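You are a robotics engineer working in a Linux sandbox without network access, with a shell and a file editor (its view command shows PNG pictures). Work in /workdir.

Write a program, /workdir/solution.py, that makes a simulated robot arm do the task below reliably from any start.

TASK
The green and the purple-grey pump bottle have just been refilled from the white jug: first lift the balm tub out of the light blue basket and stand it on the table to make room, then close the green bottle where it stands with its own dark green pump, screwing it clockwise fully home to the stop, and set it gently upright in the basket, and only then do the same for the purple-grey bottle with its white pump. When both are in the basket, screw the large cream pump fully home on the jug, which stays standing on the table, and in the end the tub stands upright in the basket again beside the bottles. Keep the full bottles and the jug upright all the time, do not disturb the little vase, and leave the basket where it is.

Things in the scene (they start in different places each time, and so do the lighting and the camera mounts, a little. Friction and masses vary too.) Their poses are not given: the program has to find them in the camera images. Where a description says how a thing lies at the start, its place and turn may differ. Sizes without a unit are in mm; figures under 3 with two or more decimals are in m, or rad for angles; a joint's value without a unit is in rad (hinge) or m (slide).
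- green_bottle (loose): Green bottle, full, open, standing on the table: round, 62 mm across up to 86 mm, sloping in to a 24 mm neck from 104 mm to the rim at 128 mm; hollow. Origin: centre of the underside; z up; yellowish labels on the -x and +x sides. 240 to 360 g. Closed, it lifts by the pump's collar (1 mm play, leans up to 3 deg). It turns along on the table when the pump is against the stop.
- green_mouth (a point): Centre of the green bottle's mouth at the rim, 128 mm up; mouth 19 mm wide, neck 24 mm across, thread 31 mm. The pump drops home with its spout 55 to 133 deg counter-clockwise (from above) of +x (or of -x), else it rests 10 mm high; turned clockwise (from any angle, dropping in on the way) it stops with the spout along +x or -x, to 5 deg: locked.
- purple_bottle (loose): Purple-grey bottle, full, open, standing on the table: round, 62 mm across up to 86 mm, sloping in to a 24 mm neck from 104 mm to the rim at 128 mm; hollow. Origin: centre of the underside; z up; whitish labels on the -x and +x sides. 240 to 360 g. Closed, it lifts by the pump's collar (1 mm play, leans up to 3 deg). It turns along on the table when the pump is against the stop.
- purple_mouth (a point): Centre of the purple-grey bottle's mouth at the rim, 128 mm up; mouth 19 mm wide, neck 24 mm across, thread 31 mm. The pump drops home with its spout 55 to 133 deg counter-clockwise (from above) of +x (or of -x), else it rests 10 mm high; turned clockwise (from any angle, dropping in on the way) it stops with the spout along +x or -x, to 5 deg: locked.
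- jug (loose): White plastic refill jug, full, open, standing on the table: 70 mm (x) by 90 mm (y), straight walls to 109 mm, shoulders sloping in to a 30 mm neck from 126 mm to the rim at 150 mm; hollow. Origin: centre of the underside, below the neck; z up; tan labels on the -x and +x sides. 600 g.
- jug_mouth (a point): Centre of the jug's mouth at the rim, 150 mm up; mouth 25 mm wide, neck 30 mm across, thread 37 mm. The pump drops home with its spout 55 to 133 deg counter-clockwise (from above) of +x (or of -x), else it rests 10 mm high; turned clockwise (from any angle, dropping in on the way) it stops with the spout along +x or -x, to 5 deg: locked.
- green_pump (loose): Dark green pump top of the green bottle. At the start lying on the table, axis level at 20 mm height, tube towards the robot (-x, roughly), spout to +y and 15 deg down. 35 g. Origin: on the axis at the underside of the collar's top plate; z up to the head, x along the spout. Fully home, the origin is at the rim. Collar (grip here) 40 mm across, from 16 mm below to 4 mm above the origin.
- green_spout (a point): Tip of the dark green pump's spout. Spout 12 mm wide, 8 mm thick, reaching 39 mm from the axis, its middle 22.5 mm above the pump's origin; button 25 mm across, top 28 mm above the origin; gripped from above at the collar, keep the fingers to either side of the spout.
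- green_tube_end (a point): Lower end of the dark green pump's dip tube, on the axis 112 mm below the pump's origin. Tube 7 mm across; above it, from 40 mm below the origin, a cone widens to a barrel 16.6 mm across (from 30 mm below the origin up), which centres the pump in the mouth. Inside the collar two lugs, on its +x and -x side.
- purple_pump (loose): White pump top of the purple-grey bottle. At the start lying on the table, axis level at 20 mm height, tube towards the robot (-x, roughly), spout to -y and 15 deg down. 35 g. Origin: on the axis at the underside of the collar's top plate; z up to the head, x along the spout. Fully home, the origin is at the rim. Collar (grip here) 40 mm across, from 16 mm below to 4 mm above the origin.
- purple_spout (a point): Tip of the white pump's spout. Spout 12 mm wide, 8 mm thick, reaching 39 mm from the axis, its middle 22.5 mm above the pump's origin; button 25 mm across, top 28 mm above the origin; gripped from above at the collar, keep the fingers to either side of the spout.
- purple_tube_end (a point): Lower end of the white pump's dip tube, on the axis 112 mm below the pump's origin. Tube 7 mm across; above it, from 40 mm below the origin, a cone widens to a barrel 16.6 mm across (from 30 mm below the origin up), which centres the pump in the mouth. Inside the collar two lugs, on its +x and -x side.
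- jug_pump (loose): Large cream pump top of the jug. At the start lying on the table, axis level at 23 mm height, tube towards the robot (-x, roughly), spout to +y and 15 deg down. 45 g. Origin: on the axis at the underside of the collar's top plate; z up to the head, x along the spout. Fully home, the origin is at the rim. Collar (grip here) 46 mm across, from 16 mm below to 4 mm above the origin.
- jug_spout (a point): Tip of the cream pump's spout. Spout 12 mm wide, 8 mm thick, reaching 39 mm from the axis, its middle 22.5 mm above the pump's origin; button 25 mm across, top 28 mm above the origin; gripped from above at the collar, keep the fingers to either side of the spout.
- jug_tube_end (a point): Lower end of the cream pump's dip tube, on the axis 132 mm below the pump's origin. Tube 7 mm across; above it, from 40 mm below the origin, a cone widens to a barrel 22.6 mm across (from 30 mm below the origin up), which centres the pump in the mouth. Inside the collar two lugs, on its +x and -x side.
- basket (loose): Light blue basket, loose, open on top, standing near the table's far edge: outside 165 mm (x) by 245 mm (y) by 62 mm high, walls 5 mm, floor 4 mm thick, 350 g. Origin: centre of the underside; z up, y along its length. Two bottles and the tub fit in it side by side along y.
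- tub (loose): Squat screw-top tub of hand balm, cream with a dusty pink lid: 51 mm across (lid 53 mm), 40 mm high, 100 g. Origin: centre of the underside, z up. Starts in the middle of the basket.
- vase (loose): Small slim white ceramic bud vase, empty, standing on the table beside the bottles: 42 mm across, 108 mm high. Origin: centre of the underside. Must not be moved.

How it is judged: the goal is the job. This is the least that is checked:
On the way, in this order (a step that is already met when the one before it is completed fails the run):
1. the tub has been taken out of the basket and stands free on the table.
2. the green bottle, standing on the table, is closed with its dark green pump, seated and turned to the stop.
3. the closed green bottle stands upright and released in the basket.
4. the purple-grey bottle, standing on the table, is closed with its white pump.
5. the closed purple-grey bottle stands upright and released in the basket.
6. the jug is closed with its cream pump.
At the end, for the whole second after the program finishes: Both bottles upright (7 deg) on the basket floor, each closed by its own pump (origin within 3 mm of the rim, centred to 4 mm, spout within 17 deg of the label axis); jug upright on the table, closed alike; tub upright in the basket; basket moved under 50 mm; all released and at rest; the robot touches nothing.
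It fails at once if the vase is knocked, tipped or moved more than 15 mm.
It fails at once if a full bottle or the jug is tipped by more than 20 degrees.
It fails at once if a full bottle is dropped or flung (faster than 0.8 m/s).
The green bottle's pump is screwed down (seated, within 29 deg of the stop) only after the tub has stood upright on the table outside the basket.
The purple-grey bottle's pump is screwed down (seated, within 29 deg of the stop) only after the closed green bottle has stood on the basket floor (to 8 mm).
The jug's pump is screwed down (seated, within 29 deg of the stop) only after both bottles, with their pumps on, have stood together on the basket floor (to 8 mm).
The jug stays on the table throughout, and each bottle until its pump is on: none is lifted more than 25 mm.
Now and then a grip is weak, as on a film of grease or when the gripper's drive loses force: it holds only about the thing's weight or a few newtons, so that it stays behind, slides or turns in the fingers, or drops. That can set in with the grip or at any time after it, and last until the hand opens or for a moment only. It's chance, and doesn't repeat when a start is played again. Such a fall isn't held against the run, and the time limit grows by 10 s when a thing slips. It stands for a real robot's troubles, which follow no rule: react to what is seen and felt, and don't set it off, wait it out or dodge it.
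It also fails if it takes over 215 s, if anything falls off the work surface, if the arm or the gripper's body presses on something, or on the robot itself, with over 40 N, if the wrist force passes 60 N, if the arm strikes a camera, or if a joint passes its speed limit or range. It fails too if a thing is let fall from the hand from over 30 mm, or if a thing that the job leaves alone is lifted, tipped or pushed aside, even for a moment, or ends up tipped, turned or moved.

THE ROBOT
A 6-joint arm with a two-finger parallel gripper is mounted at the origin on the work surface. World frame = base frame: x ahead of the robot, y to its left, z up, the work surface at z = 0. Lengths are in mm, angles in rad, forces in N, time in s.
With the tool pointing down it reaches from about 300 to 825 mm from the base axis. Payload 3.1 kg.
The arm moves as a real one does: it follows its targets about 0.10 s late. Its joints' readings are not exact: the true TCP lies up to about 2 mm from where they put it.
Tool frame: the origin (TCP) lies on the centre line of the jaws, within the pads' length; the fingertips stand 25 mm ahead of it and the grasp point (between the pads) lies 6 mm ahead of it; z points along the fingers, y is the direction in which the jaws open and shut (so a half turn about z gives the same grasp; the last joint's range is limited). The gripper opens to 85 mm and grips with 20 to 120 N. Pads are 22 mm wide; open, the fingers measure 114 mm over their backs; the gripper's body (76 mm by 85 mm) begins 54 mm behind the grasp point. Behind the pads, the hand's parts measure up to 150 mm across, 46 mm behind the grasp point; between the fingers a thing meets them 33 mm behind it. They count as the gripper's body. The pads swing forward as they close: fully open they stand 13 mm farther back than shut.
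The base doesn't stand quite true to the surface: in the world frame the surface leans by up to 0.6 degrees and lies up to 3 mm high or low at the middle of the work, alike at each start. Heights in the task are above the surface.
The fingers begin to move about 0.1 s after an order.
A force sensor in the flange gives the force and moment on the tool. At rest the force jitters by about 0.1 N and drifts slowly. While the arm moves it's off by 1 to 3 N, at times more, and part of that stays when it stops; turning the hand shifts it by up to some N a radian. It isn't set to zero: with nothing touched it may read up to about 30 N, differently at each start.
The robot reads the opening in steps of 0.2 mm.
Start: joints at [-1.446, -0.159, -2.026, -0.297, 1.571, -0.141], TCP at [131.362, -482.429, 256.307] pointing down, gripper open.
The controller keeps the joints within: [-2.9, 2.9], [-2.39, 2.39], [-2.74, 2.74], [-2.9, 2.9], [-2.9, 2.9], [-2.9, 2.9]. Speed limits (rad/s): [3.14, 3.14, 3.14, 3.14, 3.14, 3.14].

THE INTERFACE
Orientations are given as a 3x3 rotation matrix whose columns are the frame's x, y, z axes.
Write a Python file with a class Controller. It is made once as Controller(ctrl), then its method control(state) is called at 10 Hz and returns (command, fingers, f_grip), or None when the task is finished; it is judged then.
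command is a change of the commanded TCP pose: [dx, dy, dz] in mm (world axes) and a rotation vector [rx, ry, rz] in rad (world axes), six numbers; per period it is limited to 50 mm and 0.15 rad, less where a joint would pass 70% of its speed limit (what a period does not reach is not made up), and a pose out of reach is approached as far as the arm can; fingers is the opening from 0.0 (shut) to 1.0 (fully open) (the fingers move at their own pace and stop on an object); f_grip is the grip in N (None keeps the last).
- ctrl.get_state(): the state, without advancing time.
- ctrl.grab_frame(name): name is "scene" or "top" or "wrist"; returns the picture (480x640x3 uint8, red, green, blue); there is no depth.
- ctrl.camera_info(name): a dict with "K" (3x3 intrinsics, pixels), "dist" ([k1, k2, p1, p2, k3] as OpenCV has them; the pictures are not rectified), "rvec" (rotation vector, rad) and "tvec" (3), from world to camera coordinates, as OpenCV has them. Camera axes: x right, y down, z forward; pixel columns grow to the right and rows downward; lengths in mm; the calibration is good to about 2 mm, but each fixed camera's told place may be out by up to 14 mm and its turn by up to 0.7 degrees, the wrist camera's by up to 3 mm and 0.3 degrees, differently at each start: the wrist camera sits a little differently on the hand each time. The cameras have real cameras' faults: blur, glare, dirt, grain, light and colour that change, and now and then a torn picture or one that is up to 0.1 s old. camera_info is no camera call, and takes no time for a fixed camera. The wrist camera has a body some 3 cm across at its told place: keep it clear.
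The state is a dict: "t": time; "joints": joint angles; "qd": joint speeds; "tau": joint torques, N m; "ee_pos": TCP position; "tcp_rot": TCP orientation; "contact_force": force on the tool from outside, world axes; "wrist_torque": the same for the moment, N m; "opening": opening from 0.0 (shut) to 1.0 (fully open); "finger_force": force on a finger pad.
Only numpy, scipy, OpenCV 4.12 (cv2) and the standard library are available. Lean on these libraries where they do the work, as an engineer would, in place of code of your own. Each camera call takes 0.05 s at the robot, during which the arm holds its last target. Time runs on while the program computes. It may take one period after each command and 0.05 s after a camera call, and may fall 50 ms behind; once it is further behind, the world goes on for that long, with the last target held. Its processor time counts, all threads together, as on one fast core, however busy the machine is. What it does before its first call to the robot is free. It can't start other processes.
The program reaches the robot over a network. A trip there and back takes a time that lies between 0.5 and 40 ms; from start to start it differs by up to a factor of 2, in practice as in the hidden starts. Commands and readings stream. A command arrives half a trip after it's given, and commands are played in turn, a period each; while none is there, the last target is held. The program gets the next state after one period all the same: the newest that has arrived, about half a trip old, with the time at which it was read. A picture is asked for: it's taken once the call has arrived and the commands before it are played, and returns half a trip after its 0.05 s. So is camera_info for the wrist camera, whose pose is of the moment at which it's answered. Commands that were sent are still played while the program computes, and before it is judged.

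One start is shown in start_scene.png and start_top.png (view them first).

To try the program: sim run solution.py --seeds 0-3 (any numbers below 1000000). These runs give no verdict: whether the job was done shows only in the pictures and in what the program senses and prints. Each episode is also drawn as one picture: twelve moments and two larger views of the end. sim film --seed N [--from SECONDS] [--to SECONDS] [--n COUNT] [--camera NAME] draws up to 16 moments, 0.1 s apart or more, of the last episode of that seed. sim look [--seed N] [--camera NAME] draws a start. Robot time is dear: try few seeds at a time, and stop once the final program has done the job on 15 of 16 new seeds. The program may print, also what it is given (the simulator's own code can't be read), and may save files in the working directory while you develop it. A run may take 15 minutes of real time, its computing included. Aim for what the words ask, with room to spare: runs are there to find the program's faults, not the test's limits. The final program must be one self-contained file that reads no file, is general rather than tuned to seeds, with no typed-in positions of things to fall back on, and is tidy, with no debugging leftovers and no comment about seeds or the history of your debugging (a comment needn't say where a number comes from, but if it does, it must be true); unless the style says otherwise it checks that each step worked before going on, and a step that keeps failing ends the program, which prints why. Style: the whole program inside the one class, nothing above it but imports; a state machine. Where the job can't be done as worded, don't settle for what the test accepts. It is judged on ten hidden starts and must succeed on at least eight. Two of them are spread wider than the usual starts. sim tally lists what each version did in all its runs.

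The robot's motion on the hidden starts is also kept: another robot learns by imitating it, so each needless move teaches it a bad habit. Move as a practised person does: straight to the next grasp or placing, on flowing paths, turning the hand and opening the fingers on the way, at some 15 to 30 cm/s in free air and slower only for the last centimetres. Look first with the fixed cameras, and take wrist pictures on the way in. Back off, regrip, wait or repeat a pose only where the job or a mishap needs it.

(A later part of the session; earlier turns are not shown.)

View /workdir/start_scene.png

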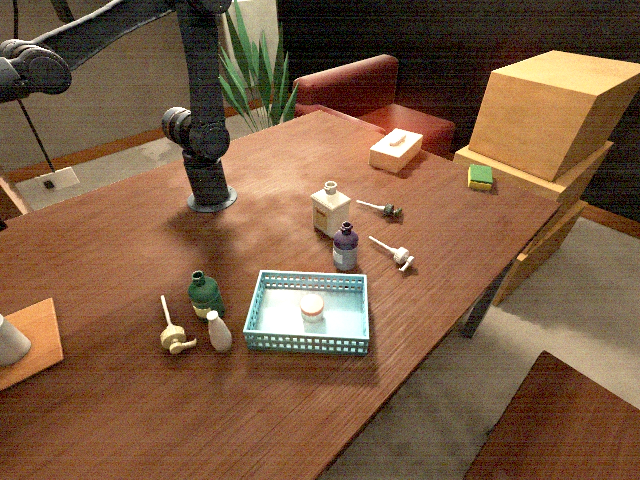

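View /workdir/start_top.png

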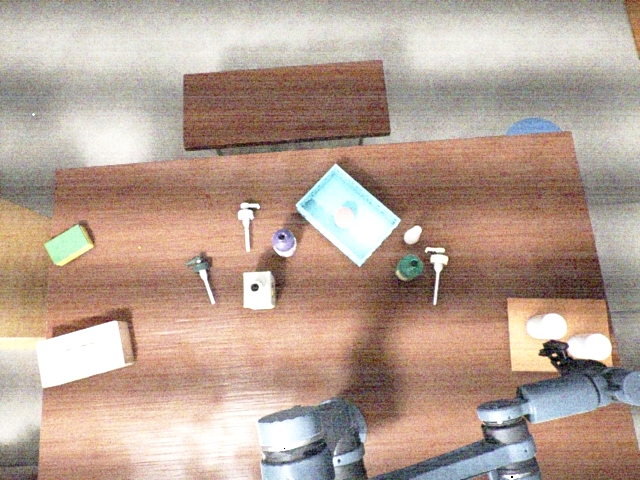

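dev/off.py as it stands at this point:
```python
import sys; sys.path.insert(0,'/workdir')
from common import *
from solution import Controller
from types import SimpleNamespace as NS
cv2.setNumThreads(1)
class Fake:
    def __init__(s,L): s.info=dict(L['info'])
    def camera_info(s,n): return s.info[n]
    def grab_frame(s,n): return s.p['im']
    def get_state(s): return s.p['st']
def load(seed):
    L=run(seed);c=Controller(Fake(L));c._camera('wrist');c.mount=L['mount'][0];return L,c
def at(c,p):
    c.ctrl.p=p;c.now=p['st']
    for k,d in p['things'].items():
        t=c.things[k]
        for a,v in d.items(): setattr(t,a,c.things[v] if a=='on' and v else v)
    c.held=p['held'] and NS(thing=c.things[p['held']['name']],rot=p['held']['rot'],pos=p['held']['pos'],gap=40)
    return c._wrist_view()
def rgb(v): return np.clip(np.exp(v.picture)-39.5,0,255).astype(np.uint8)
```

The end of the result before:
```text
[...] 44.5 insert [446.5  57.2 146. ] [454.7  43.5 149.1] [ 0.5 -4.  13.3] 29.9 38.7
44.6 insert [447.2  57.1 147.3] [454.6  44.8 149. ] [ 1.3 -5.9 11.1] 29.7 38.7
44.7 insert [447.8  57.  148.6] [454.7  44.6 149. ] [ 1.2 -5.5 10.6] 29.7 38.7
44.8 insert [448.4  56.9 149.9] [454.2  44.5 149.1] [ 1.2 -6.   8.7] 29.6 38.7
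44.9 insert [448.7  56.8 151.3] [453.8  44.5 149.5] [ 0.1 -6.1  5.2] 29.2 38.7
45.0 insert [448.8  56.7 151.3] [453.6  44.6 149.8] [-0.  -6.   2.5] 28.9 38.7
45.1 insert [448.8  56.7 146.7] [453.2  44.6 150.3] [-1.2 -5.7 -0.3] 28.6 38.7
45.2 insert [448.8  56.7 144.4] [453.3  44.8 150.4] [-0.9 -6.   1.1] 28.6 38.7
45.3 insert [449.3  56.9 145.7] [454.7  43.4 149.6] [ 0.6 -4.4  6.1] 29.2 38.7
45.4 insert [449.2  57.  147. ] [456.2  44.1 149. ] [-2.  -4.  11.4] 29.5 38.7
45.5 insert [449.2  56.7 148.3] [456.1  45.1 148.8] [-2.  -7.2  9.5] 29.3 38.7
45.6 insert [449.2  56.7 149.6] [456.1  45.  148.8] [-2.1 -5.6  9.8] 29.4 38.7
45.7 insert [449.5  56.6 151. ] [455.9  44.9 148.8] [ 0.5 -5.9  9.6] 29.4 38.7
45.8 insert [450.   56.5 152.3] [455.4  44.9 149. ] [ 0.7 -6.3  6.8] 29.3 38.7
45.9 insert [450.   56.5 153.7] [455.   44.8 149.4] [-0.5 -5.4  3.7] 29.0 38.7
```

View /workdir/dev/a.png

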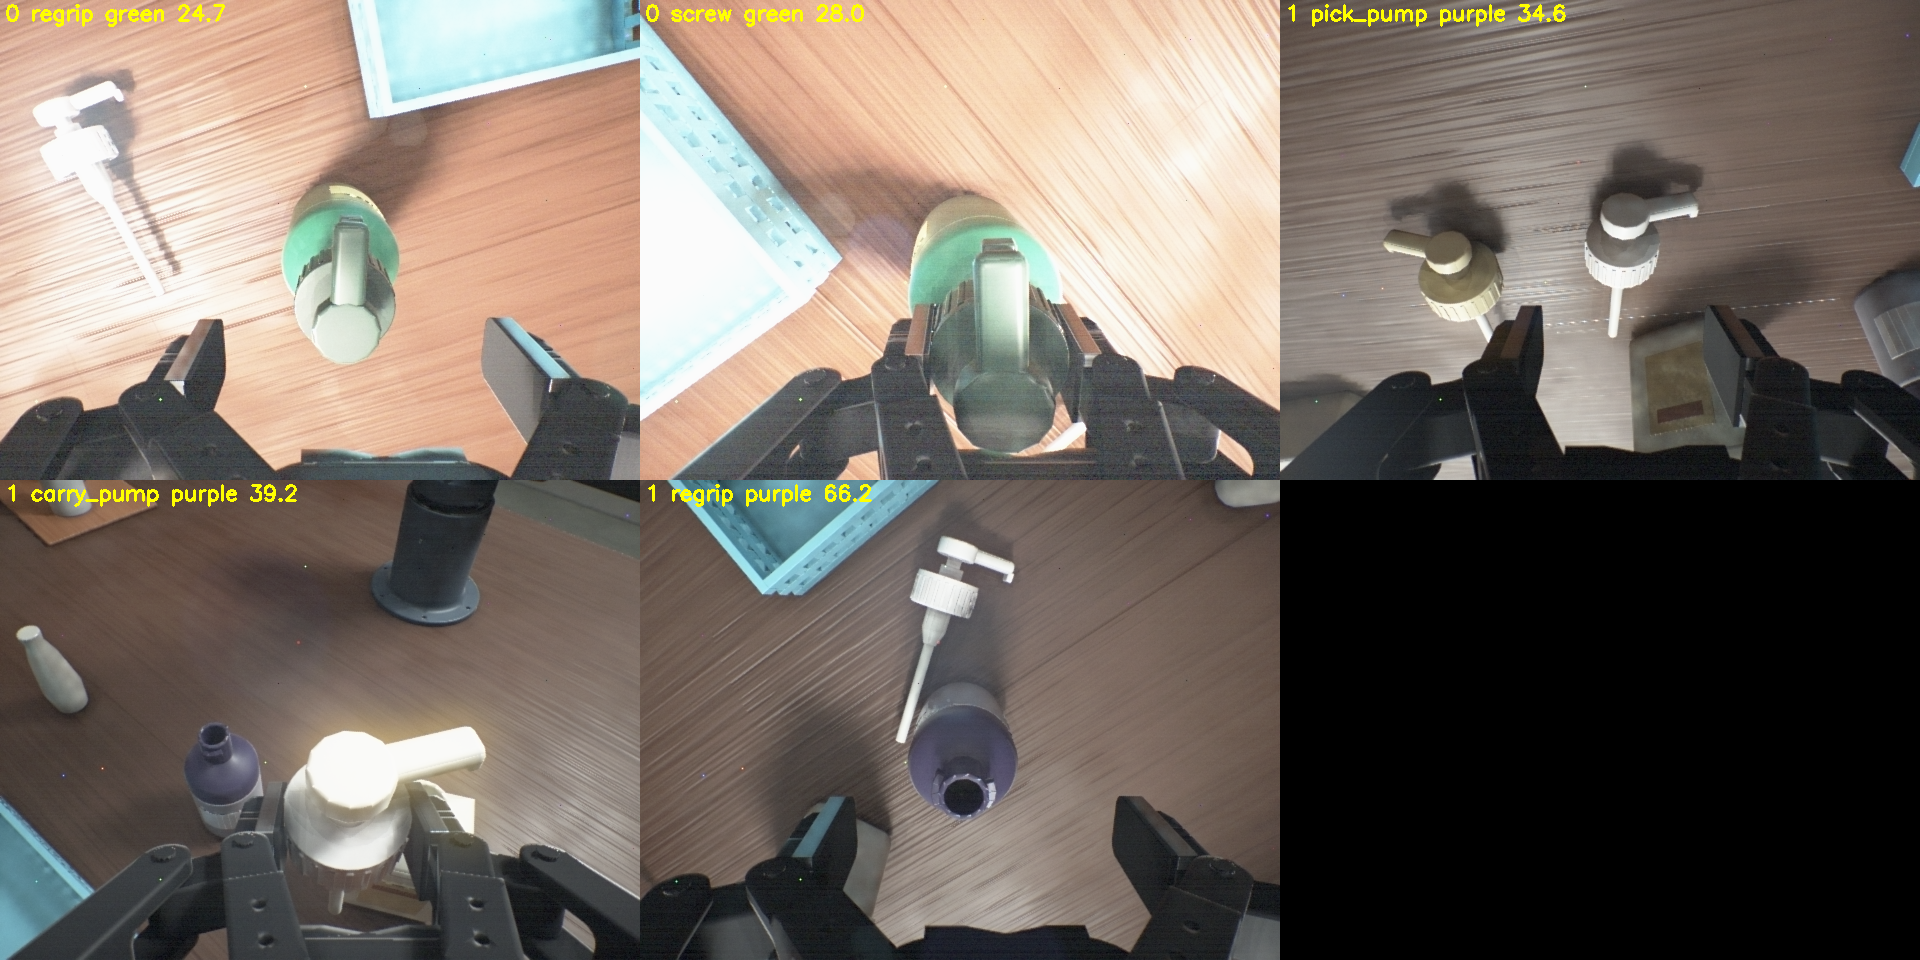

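```bash
cd /workdir/dev; cat > u3.py <<'E'
from off import *
L,c=load(1)
for r in L['row']:
    if 38.2<r['st']['t']<40:
        p=r['pose'];_,j,f,ok=c._arm(p[None])
        print('%.1f'%r['st']['t'],r['state'],p.round(2),j[0].round(2),np.round(r['st']['joints'],2),np.round(r['st']['ee_pos']),ok[0])
L,c=load(0)
for r in L['row']:
    if 19.5<r['st']['t']<23 or 25.5<r['st']['t']<29: print('%.1f'%r['st']['t'],r['state'],r['pose'].round(2),np.round(r['st']['ee_pos'],1),np.round(r['st']['contact_force'],1),round(r['st']['finger_force'],1),round(r['st']['opening']*85,1))
T=[]
for p in L['pic']:
    if p['name']=='wrist' and 17<p['st']['t']<29:
        v=at(c,p);g=c.things['green'];u=c._pixels(v,c._frame(g)[1]+(0,0,70)).astype(int)
        T.append(cv2.resize(cv2.getRectSubPix(rgb(v),(200,220),tuple(map(float,u))),None,fx=3,fy=3,interpolation=cv2.INTER_CUBIC));print(g.pos,g.votes.round(1))
p=[p for p in L['pic'] if p['name']=='scene'][0]
v=c._camera('scene');u=c._pixels(v,c._frame(g)[1]+(0,0,70))
T.append(cv2.resize(cv2.getRectSubPix(p['im'],(100,110),tuple(map(float,u))),None,fx=6,fy=6,interpolation=cv2.INTER_CUBIC))
save('a.png',mont(T,2))
E
python3 u3.py
```

View /workdir/dev/a.png

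```text
38.3 carry_pump [496.55 218.85 228.87   0.86  -0.15   2.46] [ 0.34  0.65 -0.87  0.91  1.42  2.46] [ 0.32  0.63 -0.96  0.79  1.48  2.16] [504. 221. 208.] True
38.4 carry_pump [492.94 217.59 240.08   0.88  -0.18   2.6 ] [ 0.35  0.66 -0.83  0.96  1.39  2.6 ] [ 0.33  0.63 -0.92  0.84  1.46  2.29] [501. 220. 220.] True
38.5 carry_pump [489.5  216.38 250.78   0.89  -0.2    2.73] [ 0.36  0.66 -0.8   1.    1.37  2.73] [ 0.34  0.64 -0.88  0.89  1.43  2.43] [497. 219. 231.] True
38.6 carry_pump [486.63 215.37 259.7    0.91  -0.22   2.85] [ 0.37  0.67 -0.76  1.04  1.35  2.85] [ 0.35  0.64 -0.85  0.94  1.41  2.57] [493. 218. 242.] True
38.7 carry_pump [484.74 214.71 265.58   0.92  -0.24   2.92] [ 0.38  0.67 -0.74  1.07  1.34  2.92] [ 0.36  0.65 -0.81  0.99  1.38  2.7 ] [490. 217. 253.] False
38.8 carry_pump [483.88 214.41 268.26   0.92  -0.24   2.95] [ 0.38  0.68 -0.73  1.08  1.33  2.95] [ 0.37  0.66 -0.78  1.03  1.36  2.82] [487. 216. 262.] False
38.9 carry_pump [483.65 214.33 268.97   0.92  -0.24   2.96] [ 0.38  0.68 -0.73  1.08  1.33  2.96] [ 0.37  0.66 -0.76  1.05  1.35  2.88] [485. 215. 268.] False
39.0 carry_pump [483.65 214.33 268.97   0.92  -0.24   2.96] [ 0.38  0.68 -0.73  1.08  1.33  2.96] [ 0.37  0.66 -0.76  1.06  1.33  2.89] [485. 212. 268.] False
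39.1 carry_pump [483.65 214.33 268.97   0.92  -0.24   2.96] [ 0.38  0.68 -0.73  1.08  1.33  2.96] [ 0.36  0.65 -0.76  1.06  1.32  2.89] [489. 204. 270.] False
39.2 insert [483.65 214.33 271.97   0.92  -0.24   2.96] [ 0.38  0.68 -0.72  1.09  1.33  2.96] [ 0.35  0.65 -0.76  1.06  1.32  2.89] [491. 198. 270.] False
39.4 insert [483.16 212.34 278.41   0.92  -0.24   2.96] [ 0.38  0.67 -0.71  1.11  1.33  2.96] [ 0.36  0.65 -0.76  1.06  1.32  2.89] [488. 203. 269.] False
39.5 insert [481.5  205.5  288.31   0.9   -0.24   2.95] [ 0.36  0.65 -0.72  1.11  1.33  2.95] [ 0.36  0.65 -0.76  1.06  1.32  2.89] [486. 202. 270.] False
39.6 insert [477.94 190.91 295.66   0.87  -0.24   2.94] [ 0.34  0.58 -0.8   1.06  1.33  2.94] [ 0.36  0.65 -0.75  1.07  1.32  2.89] [486. 201. 275.] False
39.7 insert [472.75 169.62 299.55   0.83  -0.24   2.92] [ 0.3   0.49 -0.93  0.99  1.33  2.92] [ 0.35  0.63 -0.76  1.08  1.32  2.89] [486. 195. 286.] False
39.8 insert [466.62 144.44 300.     0.78  -0.24   2.9 ] [ 0.26  0.39 -1.07  0.9   1.33  2.9 ] [ 0.32  0.57 -0.82  1.05  1.32  2.89] [483. 181. 296.] False
39.9 insert [460.24 118.27 300.     0.72  -0.24   2.87] [ 0.21  0.29 -1.19  0.81  1.33  2.87] [ 0.29  0.49 -0.92  0.98  1.32  2.88] [479. 161. 302.] False
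19.6 insert [463.24 201.96 220.82   0.83  -0.8    2.56] [463.5 201.4 232.3] [  5.7   3.3 -17.6] 8.3 39.1
19.7 insert [463.25 201.85 212.11   0.83  -0.8    2.56] [463.5 201.8 227.2] [  5.3   2.5 -17.6] 8.3 39.1
19.8 insert [463.25 201.7  200.13   0.83  -0.8    2.56] [463.5 201.9 220.8] [  5.2   3.2 -17.2] 8.3 39.1
19.9 insert [463.26 201.55 186.13   0.83  -0.8    2.56] [463.5 201.9 212.1] [  4.7   2.6 -16.9] 8.3 39.1
20.0 insert [463.29 201.42 172.39   0.83  -0.8    2.56] [463.4 201.9 200.3] [  5.5   3.2 -17.5] 8.3 39.1
20.1 insert [463.36 201.31 164.84   0.83  -0.8    2.56] [463.2 201.8 186.5] [  5.4   1.9 -17.6] 8.3 39.1
20.2 insert [463.36 201.31 159.92   0.83  -0.8    2.56] [462.9 201.5 173.2] [  5.2   2.5 -18.1] 8.3 39.1
20.3 insert [463.36 201.31 155.21   0.83  -0.8    2.56] [463.  201.6 165.1] [  5.2   3.  -17.4] 8.3 39.1
20.4 insert [463.36 201.31 150.71   0.83  -0.8    2.56] [463.2 201.7 160.1] [  5.2   2.6 -17.2] 8.3 39.1
20.5 insert [463.36 201.31 146.41   0.83  -0.8    2.56] [463.3 201.8 155.5] [  5.5   2.6 -17.7] 8.3 39.1
20.6 insert [463.36 201.31 142.29   0.83  -0.8    2.56] [463.3 201.7 151. ] [  5.9   2.7 -17.3] 8.3 39.1
20.7 insert [463.36 201.31 139.12   0.83  -0.8    2.56] [463.3 201.7 146.7] [  5.6   2.8 -17.8] 8.2 39.1
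20.8 insert [463.36 201.31 137.78   0.83  -0.8    2.56] [463.2 201.7 142.6] [  5.1   2.5 -17.4] 8.2 39.1
20.9 insert [463.36 201.31 136.68   0.83  -0.8    2.56] [463.1 201.7 139.4] [  5.1   2.5 -18. ] 8.2 39.1
21.0 insert [463.36 201.31 135.58   0.83  -0.8    2.56] [463.2 201.7 137.9] [  5.    2.6 -17.3] 8.2 39.1
21.1 insert [463.36 201.31 134.48   0.83  -0.8    2.56] [463.3 201.7 136.8] [  5.3   2.7 -17.1] 8.2 39.1
21.2 insert [463.36 201.31 133.38   0.83  -0.8    2.56] [463.3 201.7 135.7] [  5.2   2.7 -16.9] 8.2 39.1
21.3 insert [463.36 201.31 132.28   0.83  -0.8    2.56] [463.3 201.7 134.6] [  5.1   3.2 -17.3] 8.2 39.1
21.4 insert [463.36 201.31 131.25   0.83  -0.8    2.56] [463.3 201.7 133.6] [  5.3   3.1 -15.9] 8.2 39.1
21.5 insert [463.36 201.31 129.73   0.83  -0.8    2.56] [463.3 201.8 132.5] [  5.1   3.2 -16.7] 7.9 39.1
21.6 insert [463.36 201.31 127.73   0.83  -0.8    2.56] [463.3 201.8 131.4] [  5.6   3.1 -16.5] 7.2 39.1
21.7 insert [463.36 201.31 126.72   0.83  -0.8    2.56] [463.3 201.8 129.8] [  5.1   3.1 -16.7] 7.2 39.1
21.8 insert [463.36 201.31 126.72   0.83  -0.8    2.56] [463.3 201.7 128. ] [  5.9   3.6 -16.5] 8.3 39.1
21.9 insert [463.36 201.31 126.72   0.83  -0.8    2.56] [463.5 201.7 127.5] [  3.7   2.9 -10.9] 29.3 38.5
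22.0 insert [463.36 201.31 126.72   0.83  -0.8    2.56] [463.6 201.7 127.5] [  3.4   3.  -10.4] 29.3 38.5
22.1 insert [463.36 201.31 126.72   0.83  -0.8    2.56] [463.2 201.4 126.4] [  5.1   2.7 -17. ] 0.0 49.1
22.2 insert [463.36 201.31 126.72   0.83  -0.8    2.56] [463.2 201.3 126.3] [  5.4   2.9 -17.1] 0.0 63.7
22.3 regrip [463.43 202.58 127.39   0.83  -0.8    2.56] [463.2 201.2 126.3] [  5.2   3.2 -17.2] 0.0 77.5
22.4 regrip [463.63 206.4  129.43   0.83  -0.8    2.57] [463.2 201.2 126.3] [  5.1   3.  -17.1] 0.0 84.9
22.5 regrip [464.03 214.04 133.5    0.84  -0.79   2.57] [462.9 201.1 125.5] [  5.2   2.9 -17.4] 0.0 85.1
22.6 regrip [464.49 222.69 138.59   0.84  -0.78   2.57] [463.2 203.1 127.1] [  4.8   1.8 -17.7] 0.0 85.1
22.7 regrip [464.84 229.41 143.67   0.83  -0.75   2.53] [464.1 211.6 132.1] [  5.4   2.8 -17.8] 0.0 85.1
22.8 regrip [464.95 231.25 147.69   0.79  -0.71   2.43] [464.5 220.6 137.1] [  5.2   3.4 -18.1] 0.0 85.1
22.9 regrip [464.88 229.65 150.95   0.73  -0.65   2.29] [463.8 229.3 141.8] [  6.2   4.  -16. ] 0.0 85.1
25.6 regrip [458.51 192.14 131.94   0.     0.     0.64] [459.1 191.1 132.8] [ -2.1   5.5 -12.2] 0.0 64.0
25.7 regrip [458.51 192.14 131.94   0.     0.     0.64] [458.9 191.6 132.4] [ -2.1   5.5 -12. ] 0.0 64.0
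25.8 regrip [458.51 192.14 131.94   0.     0.     0.64] [458.8 191.9 132.2] [ -2.1   5.7 -11.8] 0.0 53.3
25.9 regrip [458.51 192.14 131.94   0.     0.     0.64] [458.6 192.5 132.3] [ -2.    5.4 -11. ] 25.1 39.5
26.0 screw [458.51 192.14 131.84   0.     0.     0.68] [458.6 192.5 132.3] [ -2.2   5.3 -10.8] 25.0 39.5
26.1 screw [458.51 192.14 131.72   0.     0.     0.76] [458.6 192.5 132.3] [ -1.5   5.3 -11. ] 25.0 39.5
26.2 screw [458.51 192.14 131.53   0.     0.     0.88] [458.6 192.5 132.3] [ -1.    5.9 -11.9] 25.0 39.5
26.3 screw [458.51 192.14 131.36   0.     0.     1.  ] [458.8 192.6 132.2] [ -1.    6.5 -11.7] 25.1 39.5
26.4 screw [458.51 192.14 131.24   0.     0.     1.12] [458.8 192.8 132.1] [  0.4   6.  -11. ] 25.1 39.5
26.5 screw [458.51 192.14 131.07   0.     0.     1.24] [458.9 192.9 132. ] [  0.5   6.9 -11.6] 25.1 39.5
26.6 screw [458.51 192.14 130.89   0.     0.     1.36] [458.9 192.9 131.9] [  1.6   7.2 -11.8] 25.1 39.5
26.7 screw [458.51 192.14 130.76   0.     0.     1.48] [458.8 193.  131.6] [  2.2   8.2 -11.2] 25.1 39.5
26.8 screw [458.51 192.14 130.62   0.     0.     1.6 ] [458.8 192.9 131.5] [  2.9   7.4 -11.2] 25.1 39.5
26.9 screw [458.51 192.14 130.49   0.     0.     1.72] [458.8 192.9 131.3] [  3.5   7.7 -11.2] 25.1 39.5
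27.0 screw [458.51 192.14 130.37   0.     0.     1.84] [458.8 192.9 131.1] [  4.4   7.3 -11. ] 25.1 39.5
27.1 screw [458.51 192.14 130.24   0.     0.     1.96] [458.8 192.9 131. ] [  6.2   7.  -11.2] 25.1 39.5
27.2 screw [458.51 192.14 130.09   0.     0.     2.08] [458.8 192.6 130.8] [  6.1   6.9 -11.4] 25.1 39.5
27.3 screw [458.51 192.14 129.81   0.     0.     2.2 ] [458.5 192.6 130.3] [  7.2   6.2 -13. ] 25.2 39.5
27.4 screw [458.51 192.14 129.56   0.     0.     2.32] [458.3 192.5 130. ] [  7.8   6.  -12.7] 25.2 39.5
27.5 screw [458.51 192.14 129.44   0.     0.     2.43] [458.4 192.6 129.8] [  7.3   6.  -12.2] 25.2 39.5
27.6 screw [458.51 192.14 129.44   0.     0.     2.52] [458.4 192.5 129.5] [  8.2   5.2 -12.3] 25.2 39.5
27.7 screw [458.51 192.14 129.44   0.     0.     2.54] [458.4 192.5 129.4] [  8.6   4.3 -13.1] 25.2 39.5
27.8 screw [458.51 192.14 129.44   0.     0.     2.54] [458.5 192.3 129.4] [  8.7   3.5 -12.7] 25.2 39.5
27.9 screw [458.51 192.14 129.44   0.     0.     2.54] [458.5 192.3 129.3] [  8.9   3.5 -12.5] 25.2 39.5
28.0 stow [458.51 192.14 130.11   0.     0.     2.54] [458.5 192.2 129.3] [  8.5   3.7 -12.8] 25.2 39.5
28.2 stow [458.51 192.14 132.11   0.     0.     2.54] [458.5 192.2 129.3] [  8.9   3.5 -12.7] 25.2 39.5
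28.3 stow [458.51 192.14 136.11   0.     0.     2.54] [458.5 192.2 129.3] [  9.    3.7 -12.7] 25.2 39.5
28.4 stow [458.51 192.14 141.7    0.     0.     2.54] [457.5 191.8 129.1] [  8.7   3.4 -12.9] 25.2 39.5
28.5 stow [458.51 192.14 149.     0.     0.     2.54] [455.7 191.4 131.1] [  9.2   3.1 -14.3] 25.3 39.5
28.6 stow [458.51 192.14 158.11   0.     0.     2.54] [456.5 191.6 138.3] [  9.4   3.6 -13.8] 25.4 39.5
28.7 stow [458.51 192.14 170.53   0.     0.     2.54] [457.4 191.8 147. ] [  8.7   3.8 -14. ] 25.4 39.5
28.8 stow [459.56 191.16 185.6    0.     0.     2.54] [457.8 191.9 157. ] [  8.7   3.  -14.2] 25.4 39.5
28.9 stow [463.83 187.14 201.11   0.     0.     2.54] [457.9 191.9 169.1] [  9.5   3.2 -13.9] 25.3 39.5
[464.015 196.394] [-2.4 -2.1 -1.8 -1.5 -1.1 -0.9 -0.6 -0.4 -0.   0.3  0.5  0.7  0.9  1.3  1.5  1.7  1.8  1.5  1.1  0.8  0.4 -0.1 -0.5 -1.  -1.5 -2.  -2.4 -2.9 -3.4 -3.8 -4.2
 -4.1 -3.9 -3.6 -3.2 -2.8]
[463.015 191.394] [-2.4 -2.1 -1.8 -1.5 -1.1 -0.9 -0.6 -0.4 -0.   0.3  0.5  0.7  0.9  1.3  1.5  1.7  1.8  1.5  1.1  0.8  0.4 -0.1 -0.5 -1.  -1.5 -2.  -2.4 -2.9 -3.4 -3.8 -4.2
 -4.1 -3.9 -3.6 -3.2 -2.8]
[458.515 192.144] [-2.3 -2.6 -1.7 -0.9 -1.3 -1.8 -1.1 -0.1  0.1  0.4  0.5  0.6  1.   1.3  1.5  1.7  1.8  1.5  1.2  0.8  0.1 -0.3 -0.  -0.9 -2.1 -2.  -1.6 -2.3 -3.6 -4.  -4.3
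 -4.2 -3.8 -3.6 -3.2 -2.6]
```

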